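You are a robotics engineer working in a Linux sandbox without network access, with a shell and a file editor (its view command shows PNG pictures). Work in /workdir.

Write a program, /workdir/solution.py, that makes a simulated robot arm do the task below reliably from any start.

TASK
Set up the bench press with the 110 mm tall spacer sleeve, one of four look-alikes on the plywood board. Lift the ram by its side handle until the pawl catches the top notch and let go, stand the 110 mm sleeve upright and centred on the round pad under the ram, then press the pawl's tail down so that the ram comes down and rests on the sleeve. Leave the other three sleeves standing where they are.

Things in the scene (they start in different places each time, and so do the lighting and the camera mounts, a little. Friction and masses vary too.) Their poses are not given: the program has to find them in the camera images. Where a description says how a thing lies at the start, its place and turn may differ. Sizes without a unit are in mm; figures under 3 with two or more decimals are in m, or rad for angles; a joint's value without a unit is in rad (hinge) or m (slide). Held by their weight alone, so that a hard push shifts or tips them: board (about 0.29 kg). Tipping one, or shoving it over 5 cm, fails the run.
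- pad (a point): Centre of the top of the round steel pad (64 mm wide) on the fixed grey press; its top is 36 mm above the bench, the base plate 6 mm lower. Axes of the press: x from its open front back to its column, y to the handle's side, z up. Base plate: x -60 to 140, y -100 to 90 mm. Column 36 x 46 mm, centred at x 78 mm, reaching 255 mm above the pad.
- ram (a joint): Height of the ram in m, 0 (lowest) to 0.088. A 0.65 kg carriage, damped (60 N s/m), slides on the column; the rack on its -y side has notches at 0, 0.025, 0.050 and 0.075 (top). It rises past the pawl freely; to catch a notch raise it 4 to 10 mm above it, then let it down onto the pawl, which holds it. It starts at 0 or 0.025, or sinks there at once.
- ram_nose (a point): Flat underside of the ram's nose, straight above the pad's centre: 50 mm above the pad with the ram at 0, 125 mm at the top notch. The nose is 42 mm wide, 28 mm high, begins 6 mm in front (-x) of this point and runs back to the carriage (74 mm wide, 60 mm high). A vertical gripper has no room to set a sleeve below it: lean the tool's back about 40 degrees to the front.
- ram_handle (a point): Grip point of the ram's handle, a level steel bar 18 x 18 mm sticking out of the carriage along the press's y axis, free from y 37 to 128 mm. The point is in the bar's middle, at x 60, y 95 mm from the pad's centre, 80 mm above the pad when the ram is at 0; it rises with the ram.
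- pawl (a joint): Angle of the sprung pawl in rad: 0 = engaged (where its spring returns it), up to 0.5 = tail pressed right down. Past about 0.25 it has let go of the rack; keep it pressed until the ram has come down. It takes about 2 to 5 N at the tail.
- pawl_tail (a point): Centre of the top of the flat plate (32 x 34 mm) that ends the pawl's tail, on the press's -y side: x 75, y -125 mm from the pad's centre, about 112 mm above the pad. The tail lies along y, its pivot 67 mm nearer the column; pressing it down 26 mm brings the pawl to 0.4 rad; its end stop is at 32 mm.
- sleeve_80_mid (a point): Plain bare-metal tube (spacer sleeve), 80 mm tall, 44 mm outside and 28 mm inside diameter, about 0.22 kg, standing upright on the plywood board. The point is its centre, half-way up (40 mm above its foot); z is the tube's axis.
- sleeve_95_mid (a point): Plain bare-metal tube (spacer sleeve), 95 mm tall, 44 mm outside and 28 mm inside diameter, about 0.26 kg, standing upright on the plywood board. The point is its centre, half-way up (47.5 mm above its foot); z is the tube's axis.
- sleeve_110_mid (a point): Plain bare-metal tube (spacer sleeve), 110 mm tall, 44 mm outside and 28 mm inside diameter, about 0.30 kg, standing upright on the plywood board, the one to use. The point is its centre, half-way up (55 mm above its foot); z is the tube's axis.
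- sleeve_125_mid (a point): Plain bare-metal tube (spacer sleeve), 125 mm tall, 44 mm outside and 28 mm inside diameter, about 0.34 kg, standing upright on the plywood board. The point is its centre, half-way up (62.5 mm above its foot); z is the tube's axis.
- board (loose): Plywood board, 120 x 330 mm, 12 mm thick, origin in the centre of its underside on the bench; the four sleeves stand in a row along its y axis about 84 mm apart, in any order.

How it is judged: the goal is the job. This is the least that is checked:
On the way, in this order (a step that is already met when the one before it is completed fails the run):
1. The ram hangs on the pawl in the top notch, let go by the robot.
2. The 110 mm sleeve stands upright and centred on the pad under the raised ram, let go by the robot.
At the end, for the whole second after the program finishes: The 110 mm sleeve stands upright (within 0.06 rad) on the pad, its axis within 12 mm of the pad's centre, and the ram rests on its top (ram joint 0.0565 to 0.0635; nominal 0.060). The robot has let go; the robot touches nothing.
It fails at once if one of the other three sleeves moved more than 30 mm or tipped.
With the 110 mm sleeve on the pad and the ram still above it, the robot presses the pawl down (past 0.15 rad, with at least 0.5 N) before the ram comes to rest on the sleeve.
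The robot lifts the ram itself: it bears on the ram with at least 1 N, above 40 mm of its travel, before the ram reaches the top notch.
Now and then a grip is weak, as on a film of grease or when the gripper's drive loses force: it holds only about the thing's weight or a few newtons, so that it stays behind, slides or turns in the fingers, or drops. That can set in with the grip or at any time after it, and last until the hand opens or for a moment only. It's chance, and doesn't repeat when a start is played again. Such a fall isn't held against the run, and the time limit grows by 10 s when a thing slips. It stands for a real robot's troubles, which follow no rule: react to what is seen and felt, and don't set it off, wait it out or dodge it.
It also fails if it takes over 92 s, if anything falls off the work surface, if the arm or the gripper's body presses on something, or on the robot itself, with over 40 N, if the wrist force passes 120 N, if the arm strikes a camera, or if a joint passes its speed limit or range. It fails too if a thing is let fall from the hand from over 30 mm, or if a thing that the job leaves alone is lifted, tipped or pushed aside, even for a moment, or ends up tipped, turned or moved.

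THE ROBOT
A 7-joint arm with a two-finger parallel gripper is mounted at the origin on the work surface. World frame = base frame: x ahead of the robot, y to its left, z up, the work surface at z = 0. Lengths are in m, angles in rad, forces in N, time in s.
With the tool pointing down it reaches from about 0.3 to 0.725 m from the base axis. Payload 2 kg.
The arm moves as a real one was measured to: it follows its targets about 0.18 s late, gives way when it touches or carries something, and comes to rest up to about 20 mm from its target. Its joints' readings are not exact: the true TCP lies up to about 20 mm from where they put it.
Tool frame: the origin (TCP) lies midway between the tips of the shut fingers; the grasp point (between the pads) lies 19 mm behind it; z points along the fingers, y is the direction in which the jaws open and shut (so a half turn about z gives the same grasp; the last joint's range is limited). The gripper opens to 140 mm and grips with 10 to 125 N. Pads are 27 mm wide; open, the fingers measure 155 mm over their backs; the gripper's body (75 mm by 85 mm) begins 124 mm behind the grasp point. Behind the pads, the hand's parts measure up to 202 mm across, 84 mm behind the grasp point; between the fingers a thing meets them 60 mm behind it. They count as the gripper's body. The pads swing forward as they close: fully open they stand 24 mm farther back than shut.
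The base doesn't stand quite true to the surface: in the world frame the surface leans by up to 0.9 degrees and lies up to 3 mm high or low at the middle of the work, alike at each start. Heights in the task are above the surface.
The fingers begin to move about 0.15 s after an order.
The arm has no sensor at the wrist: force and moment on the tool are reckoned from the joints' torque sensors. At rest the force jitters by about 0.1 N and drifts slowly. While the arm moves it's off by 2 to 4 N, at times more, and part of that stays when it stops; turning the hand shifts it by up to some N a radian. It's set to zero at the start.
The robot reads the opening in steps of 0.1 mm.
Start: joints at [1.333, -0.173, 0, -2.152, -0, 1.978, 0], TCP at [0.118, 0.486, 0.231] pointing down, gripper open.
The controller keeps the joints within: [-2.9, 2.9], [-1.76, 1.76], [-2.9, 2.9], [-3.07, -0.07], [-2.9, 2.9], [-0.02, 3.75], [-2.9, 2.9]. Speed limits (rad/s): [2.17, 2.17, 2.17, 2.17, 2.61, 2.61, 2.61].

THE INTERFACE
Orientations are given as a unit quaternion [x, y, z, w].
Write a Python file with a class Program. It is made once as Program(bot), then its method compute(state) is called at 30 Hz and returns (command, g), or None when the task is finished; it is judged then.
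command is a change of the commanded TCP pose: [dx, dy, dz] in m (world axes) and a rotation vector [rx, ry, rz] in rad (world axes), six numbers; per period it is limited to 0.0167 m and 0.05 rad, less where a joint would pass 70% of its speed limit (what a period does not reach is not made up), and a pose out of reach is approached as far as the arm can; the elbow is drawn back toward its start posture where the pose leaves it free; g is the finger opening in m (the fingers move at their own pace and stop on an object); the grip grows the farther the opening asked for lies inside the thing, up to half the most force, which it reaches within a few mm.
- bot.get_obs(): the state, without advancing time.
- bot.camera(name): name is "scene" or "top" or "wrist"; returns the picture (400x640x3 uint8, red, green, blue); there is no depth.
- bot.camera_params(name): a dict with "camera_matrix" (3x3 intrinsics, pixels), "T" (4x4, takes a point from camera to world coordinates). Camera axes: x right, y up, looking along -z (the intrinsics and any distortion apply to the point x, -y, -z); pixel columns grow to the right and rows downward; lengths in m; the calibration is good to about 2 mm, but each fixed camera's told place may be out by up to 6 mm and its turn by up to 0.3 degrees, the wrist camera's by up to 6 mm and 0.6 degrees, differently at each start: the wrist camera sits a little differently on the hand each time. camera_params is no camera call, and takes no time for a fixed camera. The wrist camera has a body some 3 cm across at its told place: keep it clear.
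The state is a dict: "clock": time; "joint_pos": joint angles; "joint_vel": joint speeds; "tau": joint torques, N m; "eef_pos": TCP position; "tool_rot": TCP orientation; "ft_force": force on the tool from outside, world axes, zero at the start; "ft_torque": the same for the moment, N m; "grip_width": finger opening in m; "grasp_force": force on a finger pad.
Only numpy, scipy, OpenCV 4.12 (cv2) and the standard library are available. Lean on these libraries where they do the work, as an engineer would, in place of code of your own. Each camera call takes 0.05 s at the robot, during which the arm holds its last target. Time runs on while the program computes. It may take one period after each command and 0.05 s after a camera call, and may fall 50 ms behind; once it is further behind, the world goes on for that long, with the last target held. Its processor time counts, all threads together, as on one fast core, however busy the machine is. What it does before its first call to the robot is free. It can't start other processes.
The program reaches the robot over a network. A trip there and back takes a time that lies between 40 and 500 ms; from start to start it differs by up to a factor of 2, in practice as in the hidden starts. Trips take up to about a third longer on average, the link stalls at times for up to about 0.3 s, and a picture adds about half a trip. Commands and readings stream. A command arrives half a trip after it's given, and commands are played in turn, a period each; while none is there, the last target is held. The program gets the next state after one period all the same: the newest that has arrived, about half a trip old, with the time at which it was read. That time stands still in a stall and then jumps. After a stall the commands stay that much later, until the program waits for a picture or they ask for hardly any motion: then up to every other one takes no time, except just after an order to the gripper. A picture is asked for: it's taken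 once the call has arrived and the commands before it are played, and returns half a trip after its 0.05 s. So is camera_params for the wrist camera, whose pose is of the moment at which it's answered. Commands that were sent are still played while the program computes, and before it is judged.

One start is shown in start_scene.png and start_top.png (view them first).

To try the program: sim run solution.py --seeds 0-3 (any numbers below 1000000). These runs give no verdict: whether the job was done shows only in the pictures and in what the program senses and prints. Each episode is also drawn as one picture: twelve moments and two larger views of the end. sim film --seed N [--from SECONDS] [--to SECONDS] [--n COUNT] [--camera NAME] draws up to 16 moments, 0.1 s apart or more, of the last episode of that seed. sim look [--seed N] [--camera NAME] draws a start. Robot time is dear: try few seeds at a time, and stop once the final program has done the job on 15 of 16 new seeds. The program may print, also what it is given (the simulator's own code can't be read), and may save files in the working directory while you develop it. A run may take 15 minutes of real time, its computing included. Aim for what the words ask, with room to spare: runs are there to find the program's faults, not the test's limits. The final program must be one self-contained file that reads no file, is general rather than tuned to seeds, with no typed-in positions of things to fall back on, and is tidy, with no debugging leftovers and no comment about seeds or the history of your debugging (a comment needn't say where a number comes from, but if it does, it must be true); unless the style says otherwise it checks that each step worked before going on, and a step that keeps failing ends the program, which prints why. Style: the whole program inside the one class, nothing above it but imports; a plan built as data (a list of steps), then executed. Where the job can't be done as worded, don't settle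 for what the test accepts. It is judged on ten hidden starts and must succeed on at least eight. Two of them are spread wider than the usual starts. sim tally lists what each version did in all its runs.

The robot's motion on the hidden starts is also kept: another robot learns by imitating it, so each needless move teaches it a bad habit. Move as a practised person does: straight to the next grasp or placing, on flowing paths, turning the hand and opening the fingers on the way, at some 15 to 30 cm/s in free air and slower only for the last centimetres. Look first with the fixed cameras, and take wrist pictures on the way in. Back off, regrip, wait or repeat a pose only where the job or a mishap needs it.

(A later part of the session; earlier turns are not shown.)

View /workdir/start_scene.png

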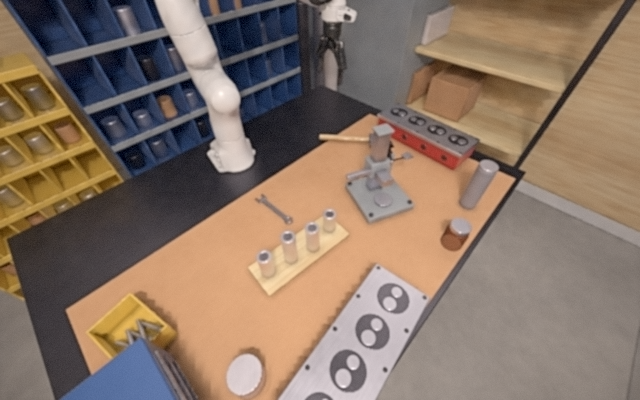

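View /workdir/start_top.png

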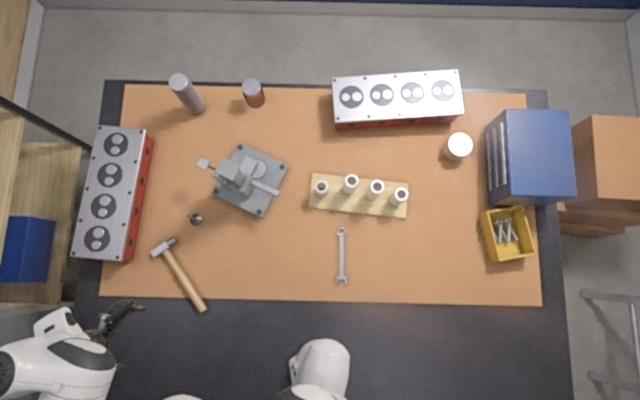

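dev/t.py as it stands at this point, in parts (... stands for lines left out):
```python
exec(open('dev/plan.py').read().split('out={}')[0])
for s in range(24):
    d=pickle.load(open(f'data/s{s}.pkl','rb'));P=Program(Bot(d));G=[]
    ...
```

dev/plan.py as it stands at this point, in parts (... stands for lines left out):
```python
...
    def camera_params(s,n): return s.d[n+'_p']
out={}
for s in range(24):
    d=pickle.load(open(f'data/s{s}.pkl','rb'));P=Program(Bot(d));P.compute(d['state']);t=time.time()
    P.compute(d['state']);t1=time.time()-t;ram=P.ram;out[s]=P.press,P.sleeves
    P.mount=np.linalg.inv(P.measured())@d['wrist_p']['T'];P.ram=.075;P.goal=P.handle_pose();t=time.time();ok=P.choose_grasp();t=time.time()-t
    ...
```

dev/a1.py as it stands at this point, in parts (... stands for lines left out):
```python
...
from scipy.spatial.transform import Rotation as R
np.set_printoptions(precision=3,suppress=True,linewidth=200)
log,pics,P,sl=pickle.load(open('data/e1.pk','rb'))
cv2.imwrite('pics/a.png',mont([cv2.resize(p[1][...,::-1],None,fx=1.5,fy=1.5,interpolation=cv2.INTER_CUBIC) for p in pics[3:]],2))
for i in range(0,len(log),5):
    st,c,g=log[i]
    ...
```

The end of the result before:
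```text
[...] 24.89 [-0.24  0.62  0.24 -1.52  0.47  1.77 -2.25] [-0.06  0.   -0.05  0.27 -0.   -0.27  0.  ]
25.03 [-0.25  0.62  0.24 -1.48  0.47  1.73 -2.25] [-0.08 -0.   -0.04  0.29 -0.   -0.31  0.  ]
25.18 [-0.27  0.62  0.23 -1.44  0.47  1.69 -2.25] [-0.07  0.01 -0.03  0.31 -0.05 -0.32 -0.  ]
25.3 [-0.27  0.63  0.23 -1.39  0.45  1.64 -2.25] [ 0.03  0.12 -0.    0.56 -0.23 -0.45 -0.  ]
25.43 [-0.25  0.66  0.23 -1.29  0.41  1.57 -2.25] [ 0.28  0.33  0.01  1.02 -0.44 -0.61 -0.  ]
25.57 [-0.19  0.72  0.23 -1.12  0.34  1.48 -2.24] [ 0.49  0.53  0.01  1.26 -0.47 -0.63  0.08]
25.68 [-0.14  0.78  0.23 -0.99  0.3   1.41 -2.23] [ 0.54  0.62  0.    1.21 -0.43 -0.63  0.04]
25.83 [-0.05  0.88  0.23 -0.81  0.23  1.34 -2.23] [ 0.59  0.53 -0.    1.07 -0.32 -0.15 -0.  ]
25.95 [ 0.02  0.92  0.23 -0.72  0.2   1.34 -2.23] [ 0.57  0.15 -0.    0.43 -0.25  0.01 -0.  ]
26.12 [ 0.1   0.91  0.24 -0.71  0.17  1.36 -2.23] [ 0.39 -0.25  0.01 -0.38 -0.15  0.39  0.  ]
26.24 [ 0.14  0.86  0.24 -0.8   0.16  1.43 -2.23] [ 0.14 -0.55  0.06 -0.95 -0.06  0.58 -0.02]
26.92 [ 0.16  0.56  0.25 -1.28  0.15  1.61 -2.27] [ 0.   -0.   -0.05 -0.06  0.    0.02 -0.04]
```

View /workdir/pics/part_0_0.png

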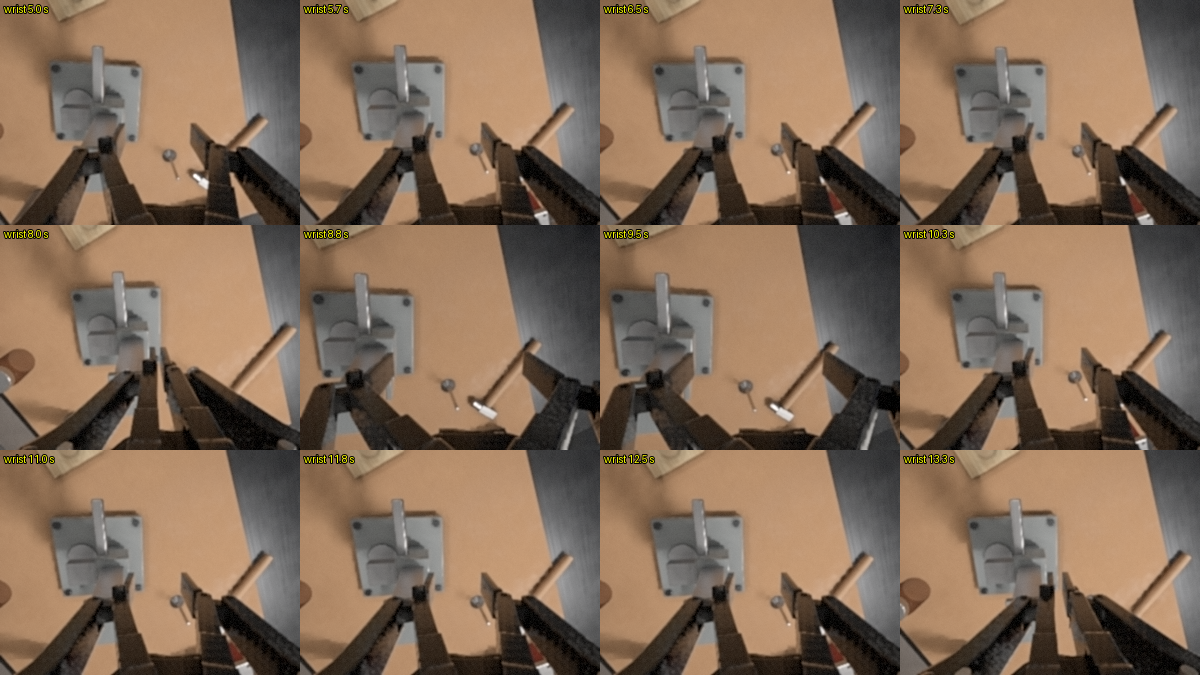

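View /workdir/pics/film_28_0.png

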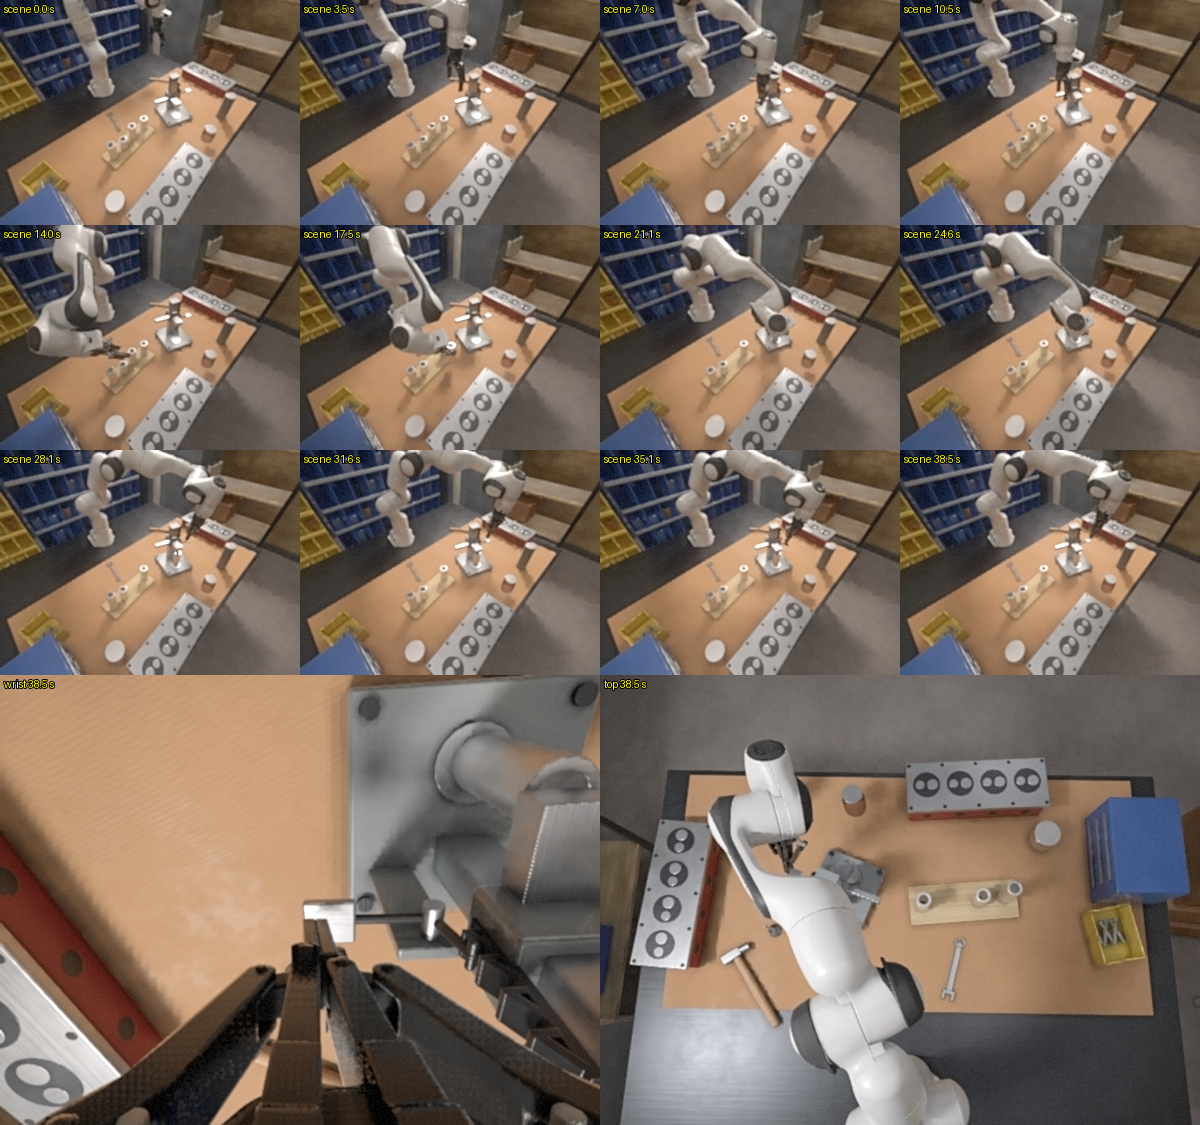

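```bash
cd /workdir; cat > dev/t2.py <<'E'
exec(open('dev/plan.py').read().split('out={}')[0])
import cv2
from mont import mont
ims=[]
for s in (0,9,3):
    d=pickle.load(open(f'data/s{s}.pkl','rb'));P=Program(Bot(d));P.compute(d['state']);P.compute(d['state'])
    for c in ('top','scene'):
        v=dict(lens=d[c+'_p']['camera_matrix'],eye=d[c+'_p']['T']);im=d[c][...,::-1].copy()
        if c=='top': im[P.overview['free']==0]//=2
        im=cv2.resize(im,None,fx=1.5,fy=1.5)
        for z,col in ((0,(0,255,0)),(.2,(0,0,255))):
            for x in (.4,.5,.6,.7):
                for y in (-.4,-.5,-.6,-.7): cv2.circle(im,tuple((P.project(v,np.array([x,y,z]))*1.5).astype(int)),2,col,-1)
        ims.append(im)
cv2.imwrite('pics/a.png',mont(ims,2))
E
python3 dev/t2.py
```

View /workdir/pics/a.png

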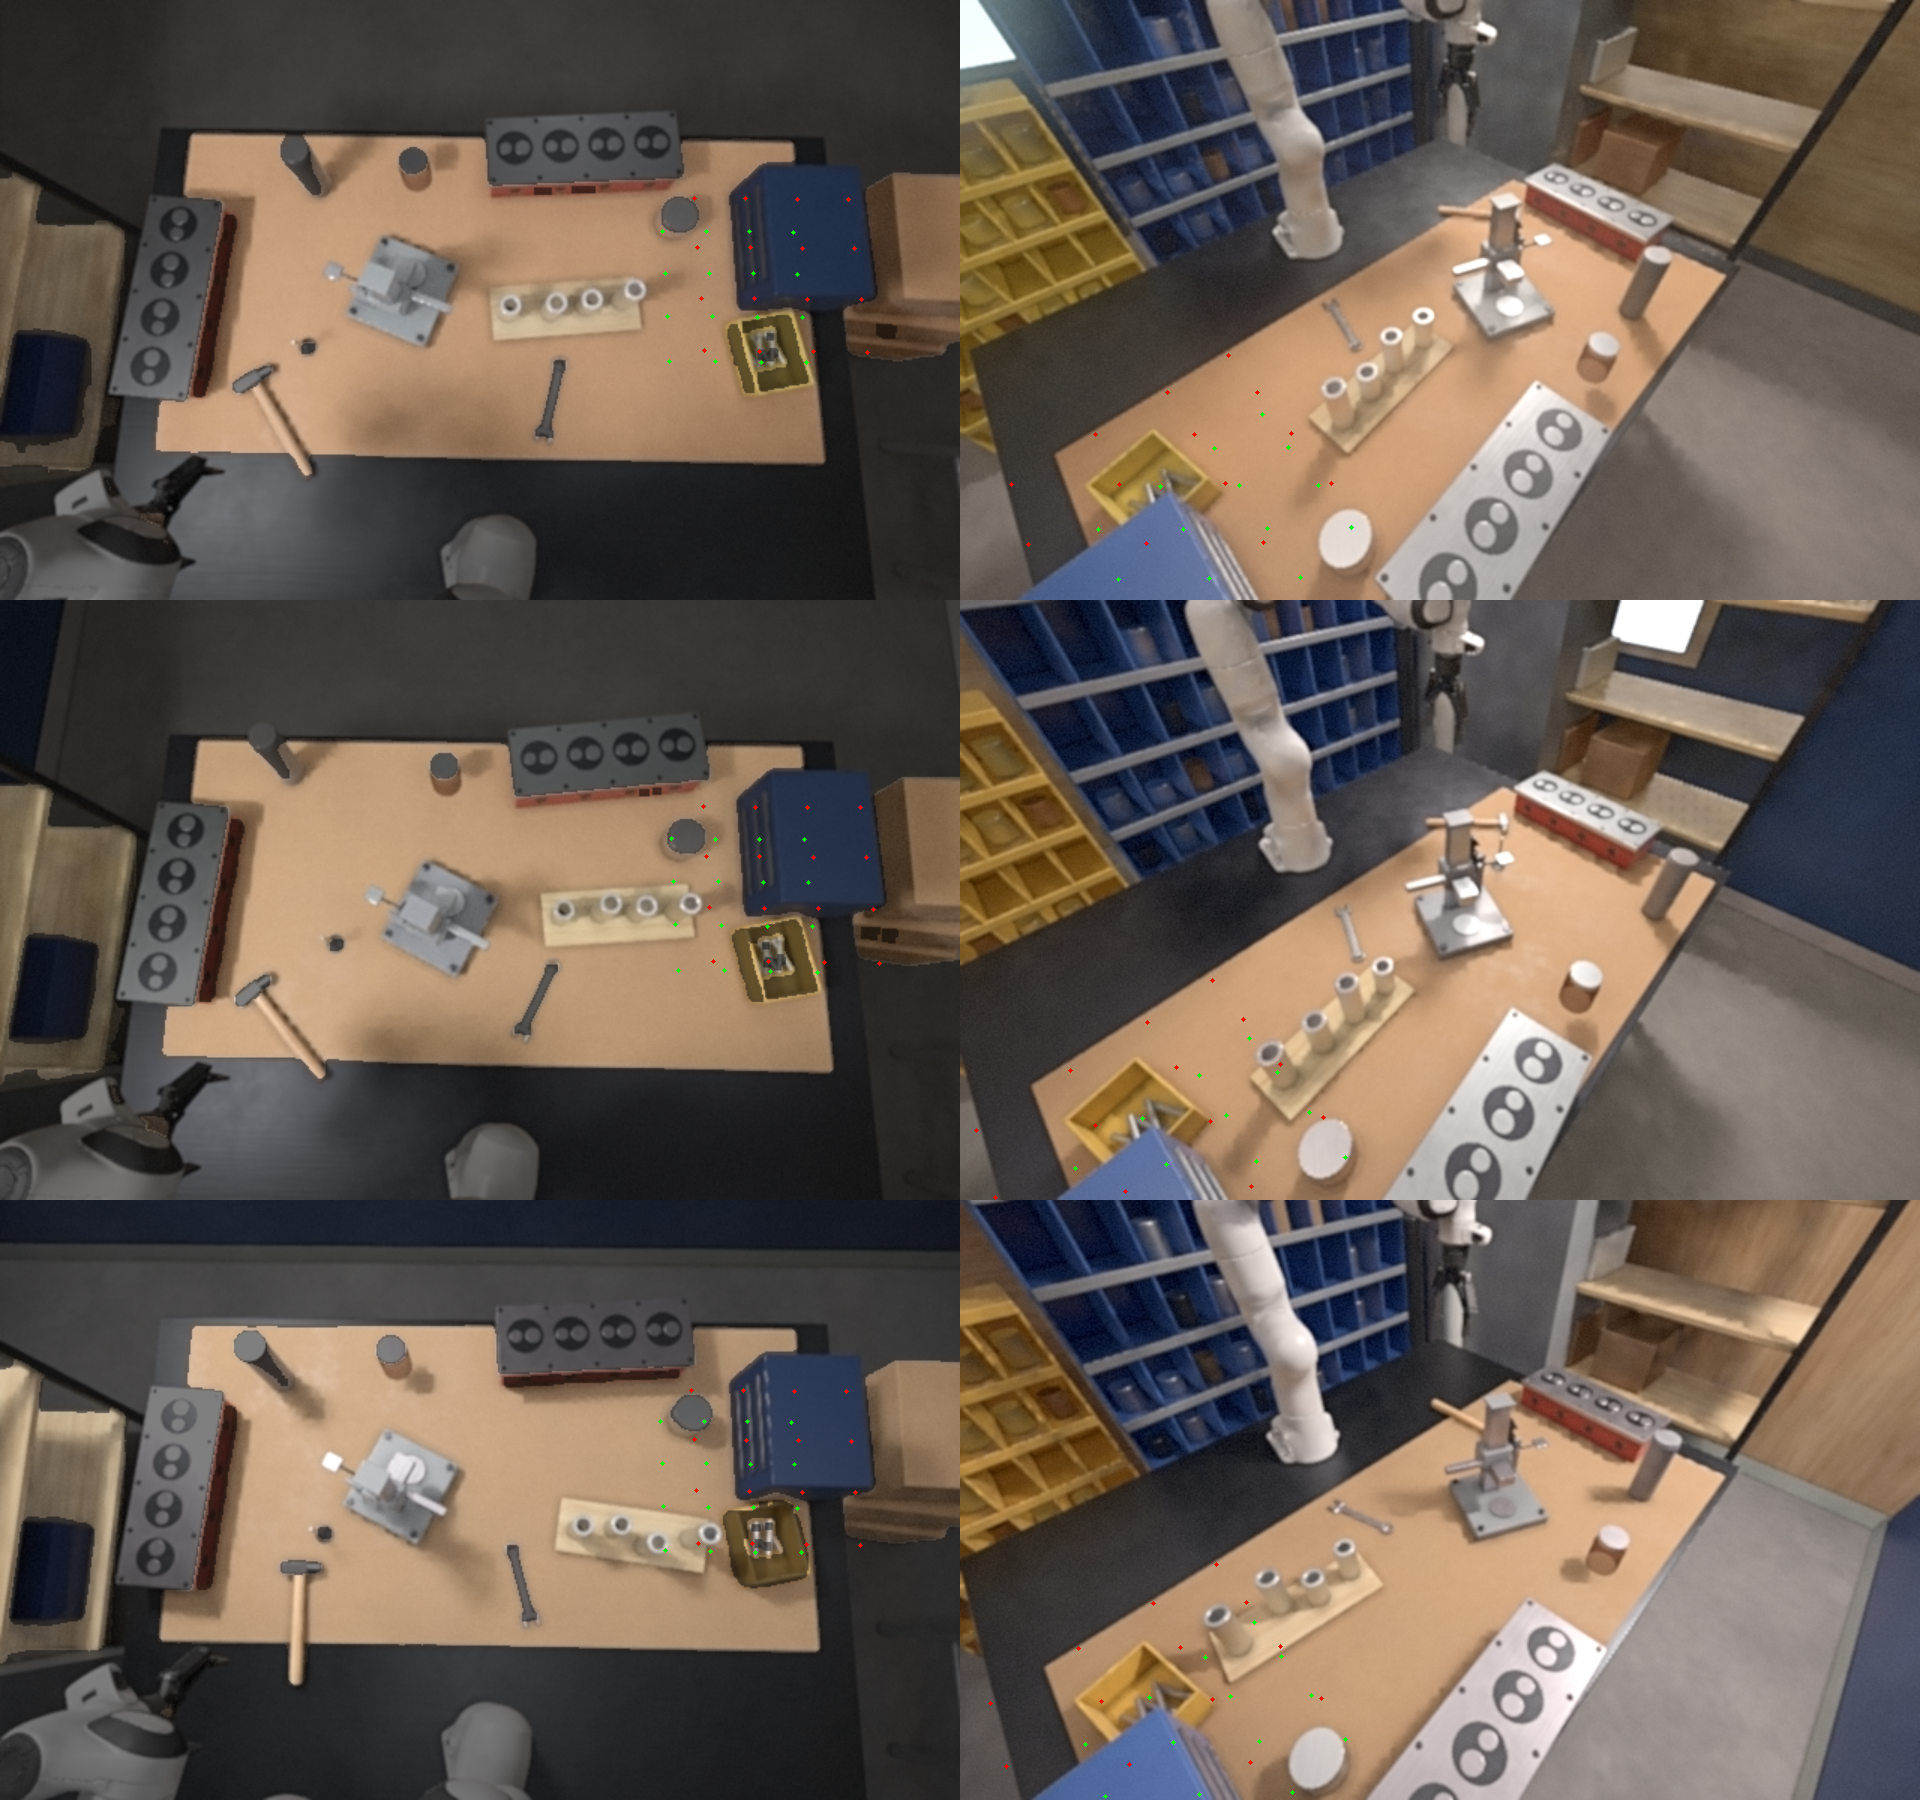

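```bash
cd /workdir; python3 - <<'E'
s=open('solution.py').read()
def rep(a,b):
    global s
    assert s.count(a)==1,a
    s=s.replace(a,b)
def sect(a,b,new):
    global s
    i=s.index(a);j=s.index(b,i);s=s[:i]+new+s[j:]
rep("    ARM_LAG = 0.2\n","""    ARM_LAG = 0.2                                              # s
    ARM_GIVE = 0.0075                                          # m of sag per N and per square m of reach
""")
rep("    TURN_RATE = 1.1                                            # rad/s\n","    TURN_RATE, JOINT_RATE = 1.1, 1.1                           # rad/s\n")
rep("    BOLTS =","    SPARE_SPOT = np.array([0.0, 0.064, -0.006])     # free place on the base plate, beside the pad\n    BOLTS =")
rep("    SEEN_BEFORE = (0.002, 0.002, 0.002, 0.004, 0.004, 0.004)\n","    SEEN_BEFORE = (0.003, 0.003, 0.003, 0.005, 0.005, 0.005)\n    IN_HAND = (0.005, 0.005, 0.005, 0.02, 0.02, 0.005)\n")
sect("    def __init__","    # ------------------------------------------------------------------ poses and routes",'''    def __init__(self, bot):
        self.bot = bot
        # A step checks its own result and returns what went wrong, if anything.
        # Columns: name, action, then for a failure the remedy and the step to go on from.
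        self.plan = [
            ("survey the bench", self.survey, None, "survey the bench"),
            ("sight the handle", self.sight_handle, None, "sight the handle"),
            ("grip the handle", self.grip_handle, None, "sight the handle"),
            ("hang the ram on the top notch", self.hang_ram, None, "grip the handle"),
            ("sight the sleeve", self.sight_sleeve, self.look_for_sleeve, "sight the sleeve"),
            ("grip the sleeve", self.grip_sleeve, None, "sight the sleeve"),
            ("carry the sleeve to the press", self.carry_sleeve, self.recover_sleeve, "sight the sleeve"),
            ("bring the sleeve under the ram", self.insert_sleeve, self.recover_sleeve, "sight the sleeve"),
            ("stand the sleeve on the pad", self.stand_sleeve, self.take_again, "stand the sleeve on the pad"),
            ("sight the pawl", self.sight_pawl, None, "sight the pawl"),
            ("trip the pawl", self.trip_pawl, None, "sight the pawl"),
        ]
        self.commands = self.execute()
        self.state = None
        self.track = []                 # (clock, TCP frame) as read
        self.trips = []                 # network round trips, s
        self.goal = None                # hand pose wanted now
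        self.sent = []                  # TCP frames commanded so far, one per period
        self.trim = np.zeros(6)         # learnt offset that makes up for the joints' friction
        self.trimming = True
        self.load = self.sag = 0.0      # weight the hand is expected to bear, and the lift given for it
        self.opening = self.WIDE
        self.lens = self.mount = None   # wrist camera, its mount in the tool frame
        self.mount_fitted = False
        self.overview = None            # top picture with the clutter marked
        self.press = None               # frame of the press, as last seen from the hand
        self.press_in_scene = None
        self.ram = None
        self.sleeves = None
        self.pick = self.route = None
        self.held = None                # frame of the gripped sleeve's top in the tool frame

    def compute(self, state):
        self.state = state
        return next(self.commands, None)

    def execute(self):
        hand = self.measured()
        self.goal = np.r_[hand[:3, 3], np.arctan2(hand[1, 0], hand[0, 0]), 0.0]
        self.sent = [hand]
        names = [step[0] for step in self.plan]
        failures = dict.fromkeys(names, 0)
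        index = 0
        while index < len(self.plan):
            name, action, remedy, resume = self.plan[index]
            try:
                fault = yield from action()
                if fault is None:
                    index += 1
                    continue
                print(f"Could not {name}: {fault}.")
                failures[name] += 1
                if failures[name] == self.TRIES:
                    raise RuntimeError(f"it failed {self.TRIES} times")
                if remedy:
                    yield from remedy()
                index = names.index(resume)
            except RuntimeError as reason:
                print(f"Giving up at '{name}': {reason}.")
                return
        print("Done: the ram rests on the 110 mm sleeve.")

    # ------------------------------------------------------------------ steps

    def survey(self):
        yield self.command()
        top, scene = self.picture("top"), self.picture("scene")
        self.sleeves = self.find_sleeves(top, scene)
        if self.sleeves is None:
            return "no row of four sleeves in the pictures"
        rough = self.find_press(top, scene)
        self.press, _, _ = self.fit_press(top, rough, self.NOTCHES[:2], 0.015, 0, self.ON_BENCH)
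        self.press_in_scene, self.ram, match = self.fit_press(scene, self.press, self.NOTCHES[:2], 0.025, 0,
                                                              self.ON_BENCH)
        if match < self.MATCH:
            return "no press in the pictures"
        self.overview = self.mark_clutter(top)

    def sight_handle(self):
        look = self.handle_pose() + [0, 0, 0.115, 0, 0]
        look[:3] += self.press[:3, 1] * 0.01
        path = [(look, self.FAST)]
        if self.mount is None:
            behind_column = np.r_[self.at_press([0.22, 0.105, 0.215]), 0.2 * self.goal[3:] + 0.8 * look[3:]]
            path.insert(0, (behind_column, self.FAST))
        self.opening = self.WIDE
        yield from self.move(path)
        view = yield from self.wrist_picture()
        heights = self.NOTCHES[:2] if self.ram < self.NOTCHES[2] else [self.ram]
        press, ram, match = self.fit_press(view, self.press, heights, 0.035, 0.025, self.FROM_AFAR)
        if match < self.MATCH:
            return "the wrist picture does not match the press"
        self.press, self.ram = press, ram

    def grip_handle(self):
        grip = self.handle_pose()
        self.opening = self.AROUND_BAR
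        path = [(grip, self.NEAR)]
        if self.goal[2] > grip[2] + 0.06:
            path.insert(0, (grip + [0, 0, 0.045, 0, 0], self.CARRY))
        yield from self.move(path)
        yield from self.settle(0.006)
        if not (yield from self.close_on(self.BAR)):
            yield from self.let_go(self.AROUND_BAR)
            return "the fingers did not close on the bar"

    def hang_ram(self):
        travel = self.press[:3, 2] * (self.NOTCHES[-1] - self.ram)
        level = self.state["eef_pos"][2] + travel[2]
        notch = np.r_[self.state["eef_pos"][:2] + travel[:2], level, self.goal[3:]]
        self.load = 10.0        # the carriage's weight, its friction and the pawl's drag
        yield from self.move([(notch + [0, 0, 0.008, 0, 0], self.NEAR)], lambda: self.lost(self.BAR))
        for _ in range(round(3 / self.DT)):
            if self.lost(self.BAR) or self.state["eef_pos"][2] > level + 0.005:
                break
            if self.pace() < 0.02:
                self.goal[2] += 0.015 * self.DT
            yield self.command()
        self.load = 0.0
        if not self.lost(self.BAR):
            yield from self.move([(notch - [0, 0, 0.003, 0, 0], self.FINE)])
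            yield from self.hold(0.2)
        yield from self.let_go(0.09)
        view = yield from self.wrist_picture()
        self.press, self.ram, _ = self.fit_press(view, self.press, self.NOTCHES, 0.008, 0, self.SEEN_BEFORE)
        if self.ram != self.NOTCHES[-1]:
            return f"the handle slipped, the ram is at {1000 * self.ram:.0f} mm"

    def sight_sleeve(self):
        self.choose_grasp()
        self.opening = self.AROUND_SLEEVE
        yield from self.move(self.way_over(self.backed_off(self.pick, 0.115)))
        view = yield from self.wrist_picture()
        if not self.fit_sleeves(view):
            return "it is not standing where it was expected"
        self.pick = self.holding(self.sleeves[self.WANTED], *self.pick[3:])

    def grip_sleeve(self):
        yield from self.move([(self.backed_off(self.pick, 0.05), 0.16), (self.pick, 0.08)])
        if not (yield from self.take_sleeve()):
            return "the fingers did not close on it"

    def carry_sleeve(self):
        lift, *rest = self.route
        lift[:2] = self.goal[:2]
        path = [(lift, self.NEAR)] + [(pose, self.CARRY) for pose in rest]
        yield from self.move(path, lambda: self.lost(2 * self.RADIUS))
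        return (yield from self.check_hold(0.035, 0.025, self.FROM_AFAR))

    def insert_sleeve(self):
        path = [(self.placing(self.doorway(self.goal[3], distance, 0.007)), 0.07) for distance in (0.05, 0)]
        yield from self.move(path, lambda: self.lost(2 * self.RADIUS))
        return (yield from self.check_hold(0.008, 0.008, self.SEEN_BEFORE))

    def stand_sleeve(self):
        wanted = self.at_press([0, 0, self.LENGTH])
        yield from self.set_down(wanted)
        view = yield from self.wrist_picture()
        self.press, _, _ = self.fit_press(view, self.press, [self.ram], 0.006, 0, self.SEEN_BEFORE, wanted)
        sleeve, match = self.fit_sleeve(view, self.press @ self.frame(np.eye(3), [0, 0, self.LENGTH]))
        if match < self.MATCH:
            raise RuntimeError("the sleeve is not standing on the pad")
        self.sleeves[self.WANTED] = sleeve[:3, 3]
        miss = np.linalg.norm(self.on_press(self.transform(sleeve, np.array([0, 0, -self.LENGTH / 2])))[:2])
        if miss > 0.007:
            return f"it is {1000 * miss:.0f} mm off centre"

    def sight_pawl(self):
        look = self.pawl_pose(0.05)
        path = self.round_column(look) if self.opening else []
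        yield from self.move(path + [(look, self.FAST)], self.shut_when_clear)
        view = yield from self.wrist_picture()
        press, _, match = self.fit_press(view, self.press, [self.ram], 0.03, 0.025, self.FROM_AFAR,
                                         self.at_press([0, 0, self.LENGTH]))
        if match < self.MATCH:
            return "the wrist picture does not match the press"
        self.press = press

    def trip_pawl(self):
        yield from self.move([(self.pawl_pose(0.012), self.NEAR), (self.pawl_pose(-0.024), 0.06)], self.lean_on_pawl)
        for _ in range(3):
            yield from self.come_to_rest(0.04)
            self.ram = self.ram_height(self.picture("scene"), self.press_in_scene)
            down = abs(self.ram - self.RAM_ON_SLEEVE) < 0.006
            if down:
                break
            yield from self.move([(self.goal - [0, 0, 0.005, 0, 0], self.FINE)])
        self.load = 0.0
        yield from self.move([(self.pawl_pose(0.05), 0.16)])
        yield from self.wait_for(lambda: self.on_press(self.state["eef_pos"])[2] > self.TAIL[2] + 0.025, 2)
        self.trimming = True
        if not down:
            return f"the ram is at {1000 * self.ram:.0f} mm"

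    # ------------------------------------------------------------------ handling the sleeve

    def take_sleeve(self):
        yield from self.settle(0.004)
        if not (yield from self.close_on(2 * self.RADIUS)):
            yield from self.let_go(self.AROUND_SLEEVE)
            return False
        self.held = np.linalg.inv(self.measured()) @ self.frame(self.press[:3, :3], self.sleeves[self.WANTED])
        self.held[1, 3] = 0.0       # the fingers centre it
        self.load, self.trimming = 3.0, True
        return True

    def check_hold(self, reach, depth, doubt):
        """Measures the sleeve in the fingers and the press in one picture; returns what is wrong."""
        if not self.lost(2 * self.RADIUS):
            view = yield from self.wrist_picture()
        if self.lost(2 * self.RADIUS):
            return "it slipped out of the fingers"
        hand = self.measured()
        sleeve, match = self.fit_sleeve(view, hand @ self.held)
        if match < self.MATCH:
            return "it is not seen in the fingers"
        self.held = np.linalg.inv(hand) @ sleeve
        press, _, match = self.fit_press(view, self.press, [self.ram], reach, depth, doubt, sleeve[:3, 3])
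        if match < self.MATCH:
            raise RuntimeError("the wrist picture does not match the press")
        self.press = press
        below_top = self.transform(np.linalg.inv(self.held), np.array([0, 0, -self.GRASP_DEPTH]))[2]
        if below_top > 0.008 - self.GRIP_BELOW_TOP or abs(self.upright_lean() - self.pick[4]) > 0.12:
            return "it has slid or turned in the fingers"

    def upright_lean(self):
        """The hand's lean at which the gripped sleeve is upright."""
        return np.arctan2(-self.held[0, 2], -self.held[2, 2])

    def placing(self, top):
        """Hand pose that holds the gripped sleeve upright with its top at top."""
        pose = self.goal.copy()
        if abs(self.upright_lean() - pose[4]) > 0.05:
            pose[4] = self.upright_lean()
        middle = self.transform(self.held, np.array([0, 0, -self.LENGTH / 2]))
        pose[:3] = top - self.press[:3, 2] * self.LENGTH / 2 - self.frames(pose)[:3, :3] @ middle
        return pose

    def set_down(self, top):
        """Lowers the sleeve until its foot stops the hand, and lets go."""
        down = self.placing(top)
        if np.linalg.norm(self.state["eef_pos"][:2] - down[:2]) > 0.003:
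            yield from self.move([(down + [0, 0, 0.006, 0, 0], self.FINE)])
            yield from self.settle(0.0025)
        self.load, self.trimming = 0.0, False
        yield from self.move([(down - [0, 0, 0.005, 0, 0], 0.03)])
        yield from self.wait_for(lambda: self.state["eef_pos"][2] < down[2] + 0.002, self.delay())
        yield from self.let_go(self.AROUND_SLEEVE)
        self.sleeves[self.WANTED] = top

    def take_again(self):
        self.pick = self.holding(self.sleeves[self.WANTED], *self.goal[3:])
        yield from self.move([(self.pick, self.FINE)])
        if not (yield from self.take_sleeve()):
            raise RuntimeError("the sleeve could not be gripped again")

    def recover_sleeve(self):
        """Stands a badly held sleeve beside the pad for a fresh grip, or looks for a lost one."""
        if not self.lost(2 * self.RADIUS):
            spare = self.at_press(self.SPARE_SPOT + [0, 0, self.LENGTH])
            path = [(self.placing(top), 0.07) for top in (self.doorway(self.goal[3], 0.07, 0.005), spare + [0, 0, 0.01])]
            yield from self.move(path, lambda: self.lost(2 * self.RADIUS))
            if not self.lost(2 * self.RADIUS):
                return (yield from self.set_down(spare))
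        self.sleeves[self.WANTED] = self.transform(self.measured(), self.held[:3, 3])
        self.load = 0.0
        yield from self.let_go(self.AROUND_SLEEVE)
        yield from self.look_for_sleeve()

    def look_for_sleeve(self):
        """Backs away from where the sleeve was last known to be and finds it standing near there."""
        last = np.r_[self.sleeves[self.WANTED, :2], self.LENGTH]
        self.opening = self.AROUND_SLEEVE
        self.sleeves[self.WANTED] = last
        look = self.backed_off(self.holding(last, *self.goal[3:]), 0.19)
        yield from self.move([(self.backed_off(self.goal, 0.08) + [0, 0, 0.02, 0, 0], self.NEAR), (look, self.CARRY)])
        view = yield from self.wrist_picture()
        others = np.delete(self.sleeves, self.WANTED, axis=0)
        finds = []
        for floor in (0, self.BOARD_TOP, self.PAD_TOP - 0.003):
            spots, _ = self.ring_spots(view, floor + self.LENGTH, np.r_[last[:2] - 0.25, last[:2] + 0.25])
            for spot in spots[:5]:
                if np.linalg.norm(self.project(view, others) - self.project(view, spot), axis=1).min() > 25:
                    finds.append(self.fit_sleeve(view, self.frame(np.eye(3), spot), 0.008))
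        sleeve, match = max(finds, key=lambda find: find[1], default=(None, 0))
        if match < self.MATCH:
            raise RuntimeError("the sleeve is not standing anywhere in sight")
        self.sleeves[self.WANTED] = sleeve[:3, 3]

    def shut_when_clear(self):
        if self.on_press(self.goal[:3])[2] > self.LENGTH + 0.03:
            self.opening = 0.0

    def lean_on_pawl(self):
        if self.on_press(self.goal[:3])[2] < self.TAIL[2]:
            self.load, self.trimming = -3.0, False

''')
rep("    TRIES = 4\n","    TRIES = 4\n    MATCH = 0.22                            # least share of a wire model that must lie on edges\n")
rep('''    def shut_when_clear(self):
        if self.on_press(self.goal[:3])[2] > self.LENGTH + 0.03:
            self.opening = 0.0

    def holding''','    def holding')
rep("""self.at_press([-0.075, -0.03, 0.165]), 0.5 * self.goal[3:] + 0.5 * look[3:]]""","""self.at_press([-0.04, -0.01, 0.18]), 0.55 * self.goal[3:] + 0.45 * look[3:]]""")
rep("""self.at_press([-0.02, -0.125, 0.17]), 0.2 * self.goal[3:] + 0.8 * look[3:]]""","""self.at_press([0.005, -0.115, 0.18]), 0.2 * self.goal[3:] + 0.8 * look[3:]]""")
rep("[(clear, self.NEAR), (front","[(clear, 0.15), (front")
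rep("""            if np.isfinite(cost[i, j]) and self.route is not None:
                return True
        return False
""","""            if np.isfinite(cost[i, j]) and self.route is not None:
                return
        raise RuntimeError("no grasp of the sleeve is within reach and clear of the other things")
""")
sect("        for route, samples, hard in zip(","    def meets_clutter",'''        tight = []
        for route, samples, hard in zip(routes, poses, strain):
            if hard < 6 and not self.meets_clutter(samples):
                spare = np.min(self.clearance(samples, 2 * self.RADIUS, carrying=True) - margin)
                if spare > 0:
                    return list(route[1:])
                if spare > -0.012:
                    tight.append((spare, list(route[1:])))
        return max(tight, key=lambda entry: entry[0])[1] if tight else None

''')
sect("    def strain(","    # ------------------------------------------------------------------ geometry",'''    def strain(self, poses):
        """How awkward each pose is for the arm: 0 if comfortable, infinite if out of reach."""
        q, reached = self.joint_angles(poses)
        slack = np.minimum(q - self.JOINT_MIN, self.JOINT_MAX - q).min(axis=1)
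        stretch = q[:, 3] + 1.2         # the arm is straight with the fourth joint near -0.47
        strain = (np.maximum(0.45 - slack, 0) / 0.17) ** 2 + (np.maximum(stretch, 0) / 0.22) ** 2
        return np.where(reached, strain, np.inf)

    def joint_angles(self, poses):
        """Joint angles for the poses with the elbow up, and whether each pose is reached."""
        goals = self.frames(poses)
        azimuth = np.arctan2(poses[:, 1], poses[:, 0])
        q = np.tile([0, 0.3, 0, -1.9, 0, 2.2, 0], (len(poses), 1))
        q[:, 0], q[:, 6] = azimuth, azimuth - poses[:, 3]
        used = [0, 1, 3, 4, 5, 6]
        for _ in range(14):
            links = self.link_frames(q)[:, used]
            tool = links[:, -1]
            turn = Rotation.from_matrix(goals[:, :3, :3] @ tool[:, :3, :3].transpose(0, 2, 1)).as_rotvec()
            error = np.c_[goals[:, :3, 3] - tool[:, :3, 3], turn]
            axes = links[..., :3, 2]
            rows = np.dstack([np.cross(axes, tool[:, None, :3, 3] - links[..., :3, 3]), axes])
            step = np.linalg.solve(rows @ rows.transpose(0, 2, 1) + 1e-3 * np.eye(6), rows @ error[..., None])
            q[:, used] += np.clip(step[..., 0], -0.3, 0.3)
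        return q, np.linalg.norm(error, axis=1) < 0.003

    # ------------------------------------------------------------------ motion

    def timed(self, path):
        """One pose per period from the goal through the (pose, speed) waypoints, corners rounded."""
        corners = [self.goal] + [pose for pose, _ in path]
        poses = np.vstack([self.goal] + [np.linspace(a, b, 4)[1:] for a, b in zip(corners, corners[1:])])
        legs = np.diff(poses, axis=0)
        durations = np.max([np.linalg.norm(legs[:, :3], axis=1) / np.repeat([speed for _, speed in path], 3),
                            np.linalg.norm(legs[:, 3:], axis=1) / self.TURN_RATE,
                            np.abs(np.diff(self.joint_angles(poses)[0], axis=0)).max(axis=1) / self.JOINT_RATE], axis=0)
        times = np.r_[0, np.cumsum(durations + 1e-6)]
        window = np.hanning(15 if times[-1] > 1 else 11)
        lead = (len(window) - 3) * self.DT
        clock = np.arange(-lead, times[-1] + lead + self.DT, self.DT)
        return np.array([np.convolve(np.interp(clock, times, column), window / window.sum(), "valid")
                         for column in poses.T]).T

    def move(self, path, watch=lambda: False):
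        """Follows the waypoints; watch() is called every period and stops the move by returning true."""
        for pose in self.timed(path):
            if np.linalg.norm(self.state["ft_force"]) > self.BUMP:
                raise RuntimeError("the hand ran into something")
            if watch():
                return
            self.goal = pose
            yield self.command()
        self.goal = path[-1][0].copy()

    def hold(self, seconds):
        for _ in range(round(seconds / self.DT)):
            yield self.command()

    def wait_for(self, condition, seconds):
        for _ in range(round(seconds / self.DT)):
            if condition():
                return
            yield self.command()

    def miss(self):
        return np.linalg.norm(self.state["eef_pos"] - self.goal[:3])

    def settle(self, tolerance):
        yield from self.wait_for(lambda: self.miss() < tolerance, 1.2 + self.delay())

    def come_to_rest(self, within=0.025):
        """Waits until the arm will have stopped by the time the next call reaches it."""
        slow = 0.01 + 0.1 * np.median(self.trips)
        yield from self.hold(0.15)
        yield from self.wait_for(lambda: self.pace() < slow and self.miss() < within, 1 + self.delay())

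    def close_on(self, size):
        self.opening, self.trimming = size - 0.015, False
        yield from self.wait_for(lambda: self.state["grasp_force"] > 30 and self.state["grip_width"] < size + 0.001,
                                 0.8 + self.delay())
        return self.state["grip_width"] < size + 0.003 and not self.lost(size)

    def let_go(self, opening):
        self.opening = opening
        yield from self.hold(0.15)
        self.trimming = True

    def lost(self, size):
        return self.state["grip_width"] < size - 0.007

    def delay(self):
        """Time from giving a command until the state shows it carried out."""
        return self.ARM_LAG + (np.median(self.trips) if self.trips else 0.0)

    def velocity(self):
        (then, before), (now, after) = self.track[-4:][0], self.track[-1]
        return self.difference(after, before) / max(now - then, self.DT)

    def pace(self):
        velocity = self.velocity()
        return np.linalg.norm(velocity[:3]) + 0.2 * np.linalg.norm(velocity[3:])

    def command(self):
        if not self.track or self.state["clock"] > self.track[-1][0]:
            self.track.append((self.state["clock"], self.measured()))
            if self.trimming:
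                self.update_trim()
        frame = self.frames(self.goal)
        frame[:3, 3] += self.trim[:3]
        frame[:3, :3] = Rotation.from_rotvec(self.trim[3:]).as_matrix() @ frame[:3, :3]
        change = self.difference(frame, self.sent[-1])
        self.sent.append(frame)
        lift = np.clip(self.ARM_GIVE * self.load * (self.goal[:2] @ self.goal[:2]) - self.sag, -0.002, 0.002)
        self.sag += lift
        change[2] += lift
        return change, self.opening

    def update_trim(self):
        """Learns how far the arm stays from the command that it should be showing by now."""
        now = len(self.sent) - 1 - round(self.delay() / self.DT)
        before, due, after = (self.sent[max(now + k, 0)] for k in (-6, 0, 4))
        velocity = max(self.difference(after, before) / (10 * self.DT), self.velocity(), key=np.linalg.norm)
        error = self.difference(due, self.measured()) - self.trim
        for part, slow in ((slice(0, 3), 0.02), (slice(3, 6), 0.05)):
            # Along the motion, a late state cannot be told from an offset.
            v = velocity[part]
            error[part] -= v * (v @ error[part]) / (v @ v + slow ** 2)
        pace = np.linalg.norm(velocity[:3]) + 0.3 * np.linalg.norm(velocity[3:])
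        self.trim += 0.12 / (1 + (pace / 0.1) ** 4) * np.clip(error, -0.015, 0.015)
        self.trim = np.clip(self.trim, -0.06, 0.06)

''')
rep("""        axes, self.trim_axes = self.trim_axes, np.zeros(6)
        yield from self.hold(0.2)
        self.trim_axes = axes
""","""        self.trimming = False
        yield from self.come_to_rest()
        self.trimming = True
""")
sect("    def fit_sleeves(","    def in_sight(",'''    def ram_height(self, view, frame):
        """The ram's height, to 2.5 mm, in a view where the press's frame is known."""
        def score(ram):
            edges = self.press_edges(ram)
            riding = edges[edges[:, 2] != self.press_edges(0.5)[:, 2]]
            seen = self.in_sight(view, riding, frame, self.boxes([*self.PARTS.values(), self.RACK], ram))
            return self.contrast(view, *self.outline(view, seen, frame)).mean()

        return max(np.arange(0, 0.0851, 0.0025), key=score)

    def fit_sleeves(self, view):
        """Shifts all the sleeves, then the wanted one alone, onto the rings in the picture."""
        rings = np.vstack([self.ring_edges(top) for top in self.sleeves])
        shift = self.search(view, self.in_sight(view, rings, np.eye(4)), np.eye(4), 0.035, 0.025)
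        shift, _ = self.refine(view, self.in_sight(view, rings, shift), shift, self.FROM_AFAR)
        ring = self.in_sight(view, self.ring_edges(self.sleeves[self.WANTED]), shift)
        own, match = self.refine(view, ring, self.search(view, ring, shift, 0.005, 0), (0.01, 0.01) + (0.002,) * 4)
        if match < 0.35:
            return False
        top = self.transform(own, self.sleeves[self.WANTED])
        self.sleeves = self.transform(shift, self.sleeves)
        self.sleeves[self.WANTED] = top
        return True

    def fit_sleeve(self, view, frame, reach=0.035):
        """Frame of one sleeve's top near frame, and the match. It may have swung about the jaws' axis."""
        jaws, fits = self.measured()[:3, 1], []
        for swing in (0, -0.12, 0.12, -0.25, 0.25, -0.4, 0.4):
            start = self.frame(Rotation.from_rotvec(swing * jaws).as_matrix() @ frame[:3, :3], frame[:3, 3])
            start[:3, 3] += self.GRIP_BELOW_TOP * (start[:3, 2] - frame[:3, 2])
            edges = self.sleeve_edges(self.transform(np.linalg.inv(start), view["eye"][:3, 3]))
            found = self.search(view, self.in_sight(view, edges, start), start, reach, 0.017)
            fits.append(self.refine(view, self.in_sight(view, edges, found), found, self.IN_HAND))
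            if swing == 0 and fits[0][1] > 0.5:
                break
        return max(fits, key=lambda fit: fit[1])

''')
rep("    def press_edges(self, ram):\n",'''    def sleeve_edges(self, eye):
        """Top ring, sides and near half of the foot of a sleeve whose top is the origin."""
        foot = self.circle([0, 0, -self.LENGTH], self.RADIUS, 48)
        bearing, spread = np.arctan2(eye[1], eye[0]), np.arccos(min(self.RADIUS / np.hypot(*eye[:2]), 1))
        sides = [(self.RADIUS * np.cos(angle), self.RADIUS * np.sin(angle), z, 0, 0, 1)
                 for angle in (bearing - spread, bearing + spread) for z in np.linspace(-self.LENGTH, -0.01, 16)]
        return np.vstack([self.ring_edges([0, 0, 0]), foot[foot[:, :2] @ eye[:2] > self.RADIUS ** 2], sides])

    def press_edges(self, ram):
''')
open('solution.py','w').write(s)
s=open('dev/dbg.py').read()
i=s.index("    def fit_ring")
s=s[:i]+'''    def fit_sleeve(s,view,frame,*a):
        n=len(s.fits); f,m=super().fit_sleeve(view,frame,*a)
        print('   sleeve d',(f[:3,3]-frame[:3,3])*1000,'rot',np.degrees(s.difference(f,frame)[3:]),'onpress',s.on_press(f[:3,3])*1000,s.on_press(f[:3,3]-.11*f[:3,2])*1000,'m',[round(x[1],2) for x in s.fits[n:]])
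        s.fits[n:]=[max(s.fits[n:],key=lambda x:x[1])]; s.pics[view['k']].update(sleeve=f,sleeve0=frame)
        return f,m
    def fit_sleeves(s,view):
        a=s.sleeves.copy(); r=super().fit_sleeves(view); print('   sleeves d',(s.sleeves-a)[2]*1000,(s.sleeves-a).mean(0)*1000,'m %.2f %.2f'%(s.fits[-2][1],s.fits[-1][1]),'pick',np.degrees(s.pick[3:])); return r
    def ram_height(s,view,frame):
        r=super().ram_height(view,frame); s.pics[view['k']].update(eye=view['eye'],press=frame); print('   ram',r); return r
    def picture(s,n):
        a=s.state; v=super().picture(n); print('   pic %.2f moved %.1f'%(s.trips[-1],1000*np.linalg.norm(s.state['eef_pos']-a['eef_pos'])),end=''); return v
'''
open('dev/dbg.py','w').write(s)
E
cat > dev/t.py <<'E'
exec(open('dev/plan.py').read().split('out={}')[0])
for s in range(24):
    d=pickle.load(open(f'data/s{s}.pkl','rb'));P=Program(Bot(d));G=[]
    for i in range(2): P.compute(d['state'])
    P.mount=np.linalg.inv(P.measured())@d['wrist_p']['T'];t=time.time();r=P.ram,P.ram_height(P.picture('scene'),P.press_in_scene);t=time.time()-t
    P.ram=.075;P.goal=P.handle_pose();P.choose_grasp();door=P.route[-1]
    P.goal=P.holding(P.at_press([0,0,.11]),*door[3:]);look=P.pawl_pose(.05);tr=P.timed(P.round_column(look)+[(look,.28)])
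    print(s,r,'%.2f'%t,len(tr),P.clearance(tr[::5],.068),P.strain(tr).max().round(1))
E
python3 dev/t.py
```

```text
Traceback (most recent call last):
  File "/workdir/dev/t.py", line 5, in <module>
    P.mount=np.linalg.inv(P.measured())@d['wrist_p']['T'];t=time.time();r=P.ram,P.ram_height(P.picture('scene'),P.press_in_scene);t=time.time()-t
                                                                                ~~~~~~~~~~~~^^^^^^^^^^^^^^^^^^^^^^^^^^^^^^^^^^^^^
  File "/workdir/solution.py", line 924, in ram_height
    return max(np.arange(0, 0.0851, 0.0025), key=score)
  File "/workdir/solution.py", line 920, in score
    riding = edges[edges[:, 2] != self.press_edges(0.5)[:, 2]]
                   ^^^^^^^^^^^^^^^^^^^^^^^^^^^^^^^^^^^^^^^^^^
ValueError: operands could not be broadcast together with shapes (842,) (838,)
```

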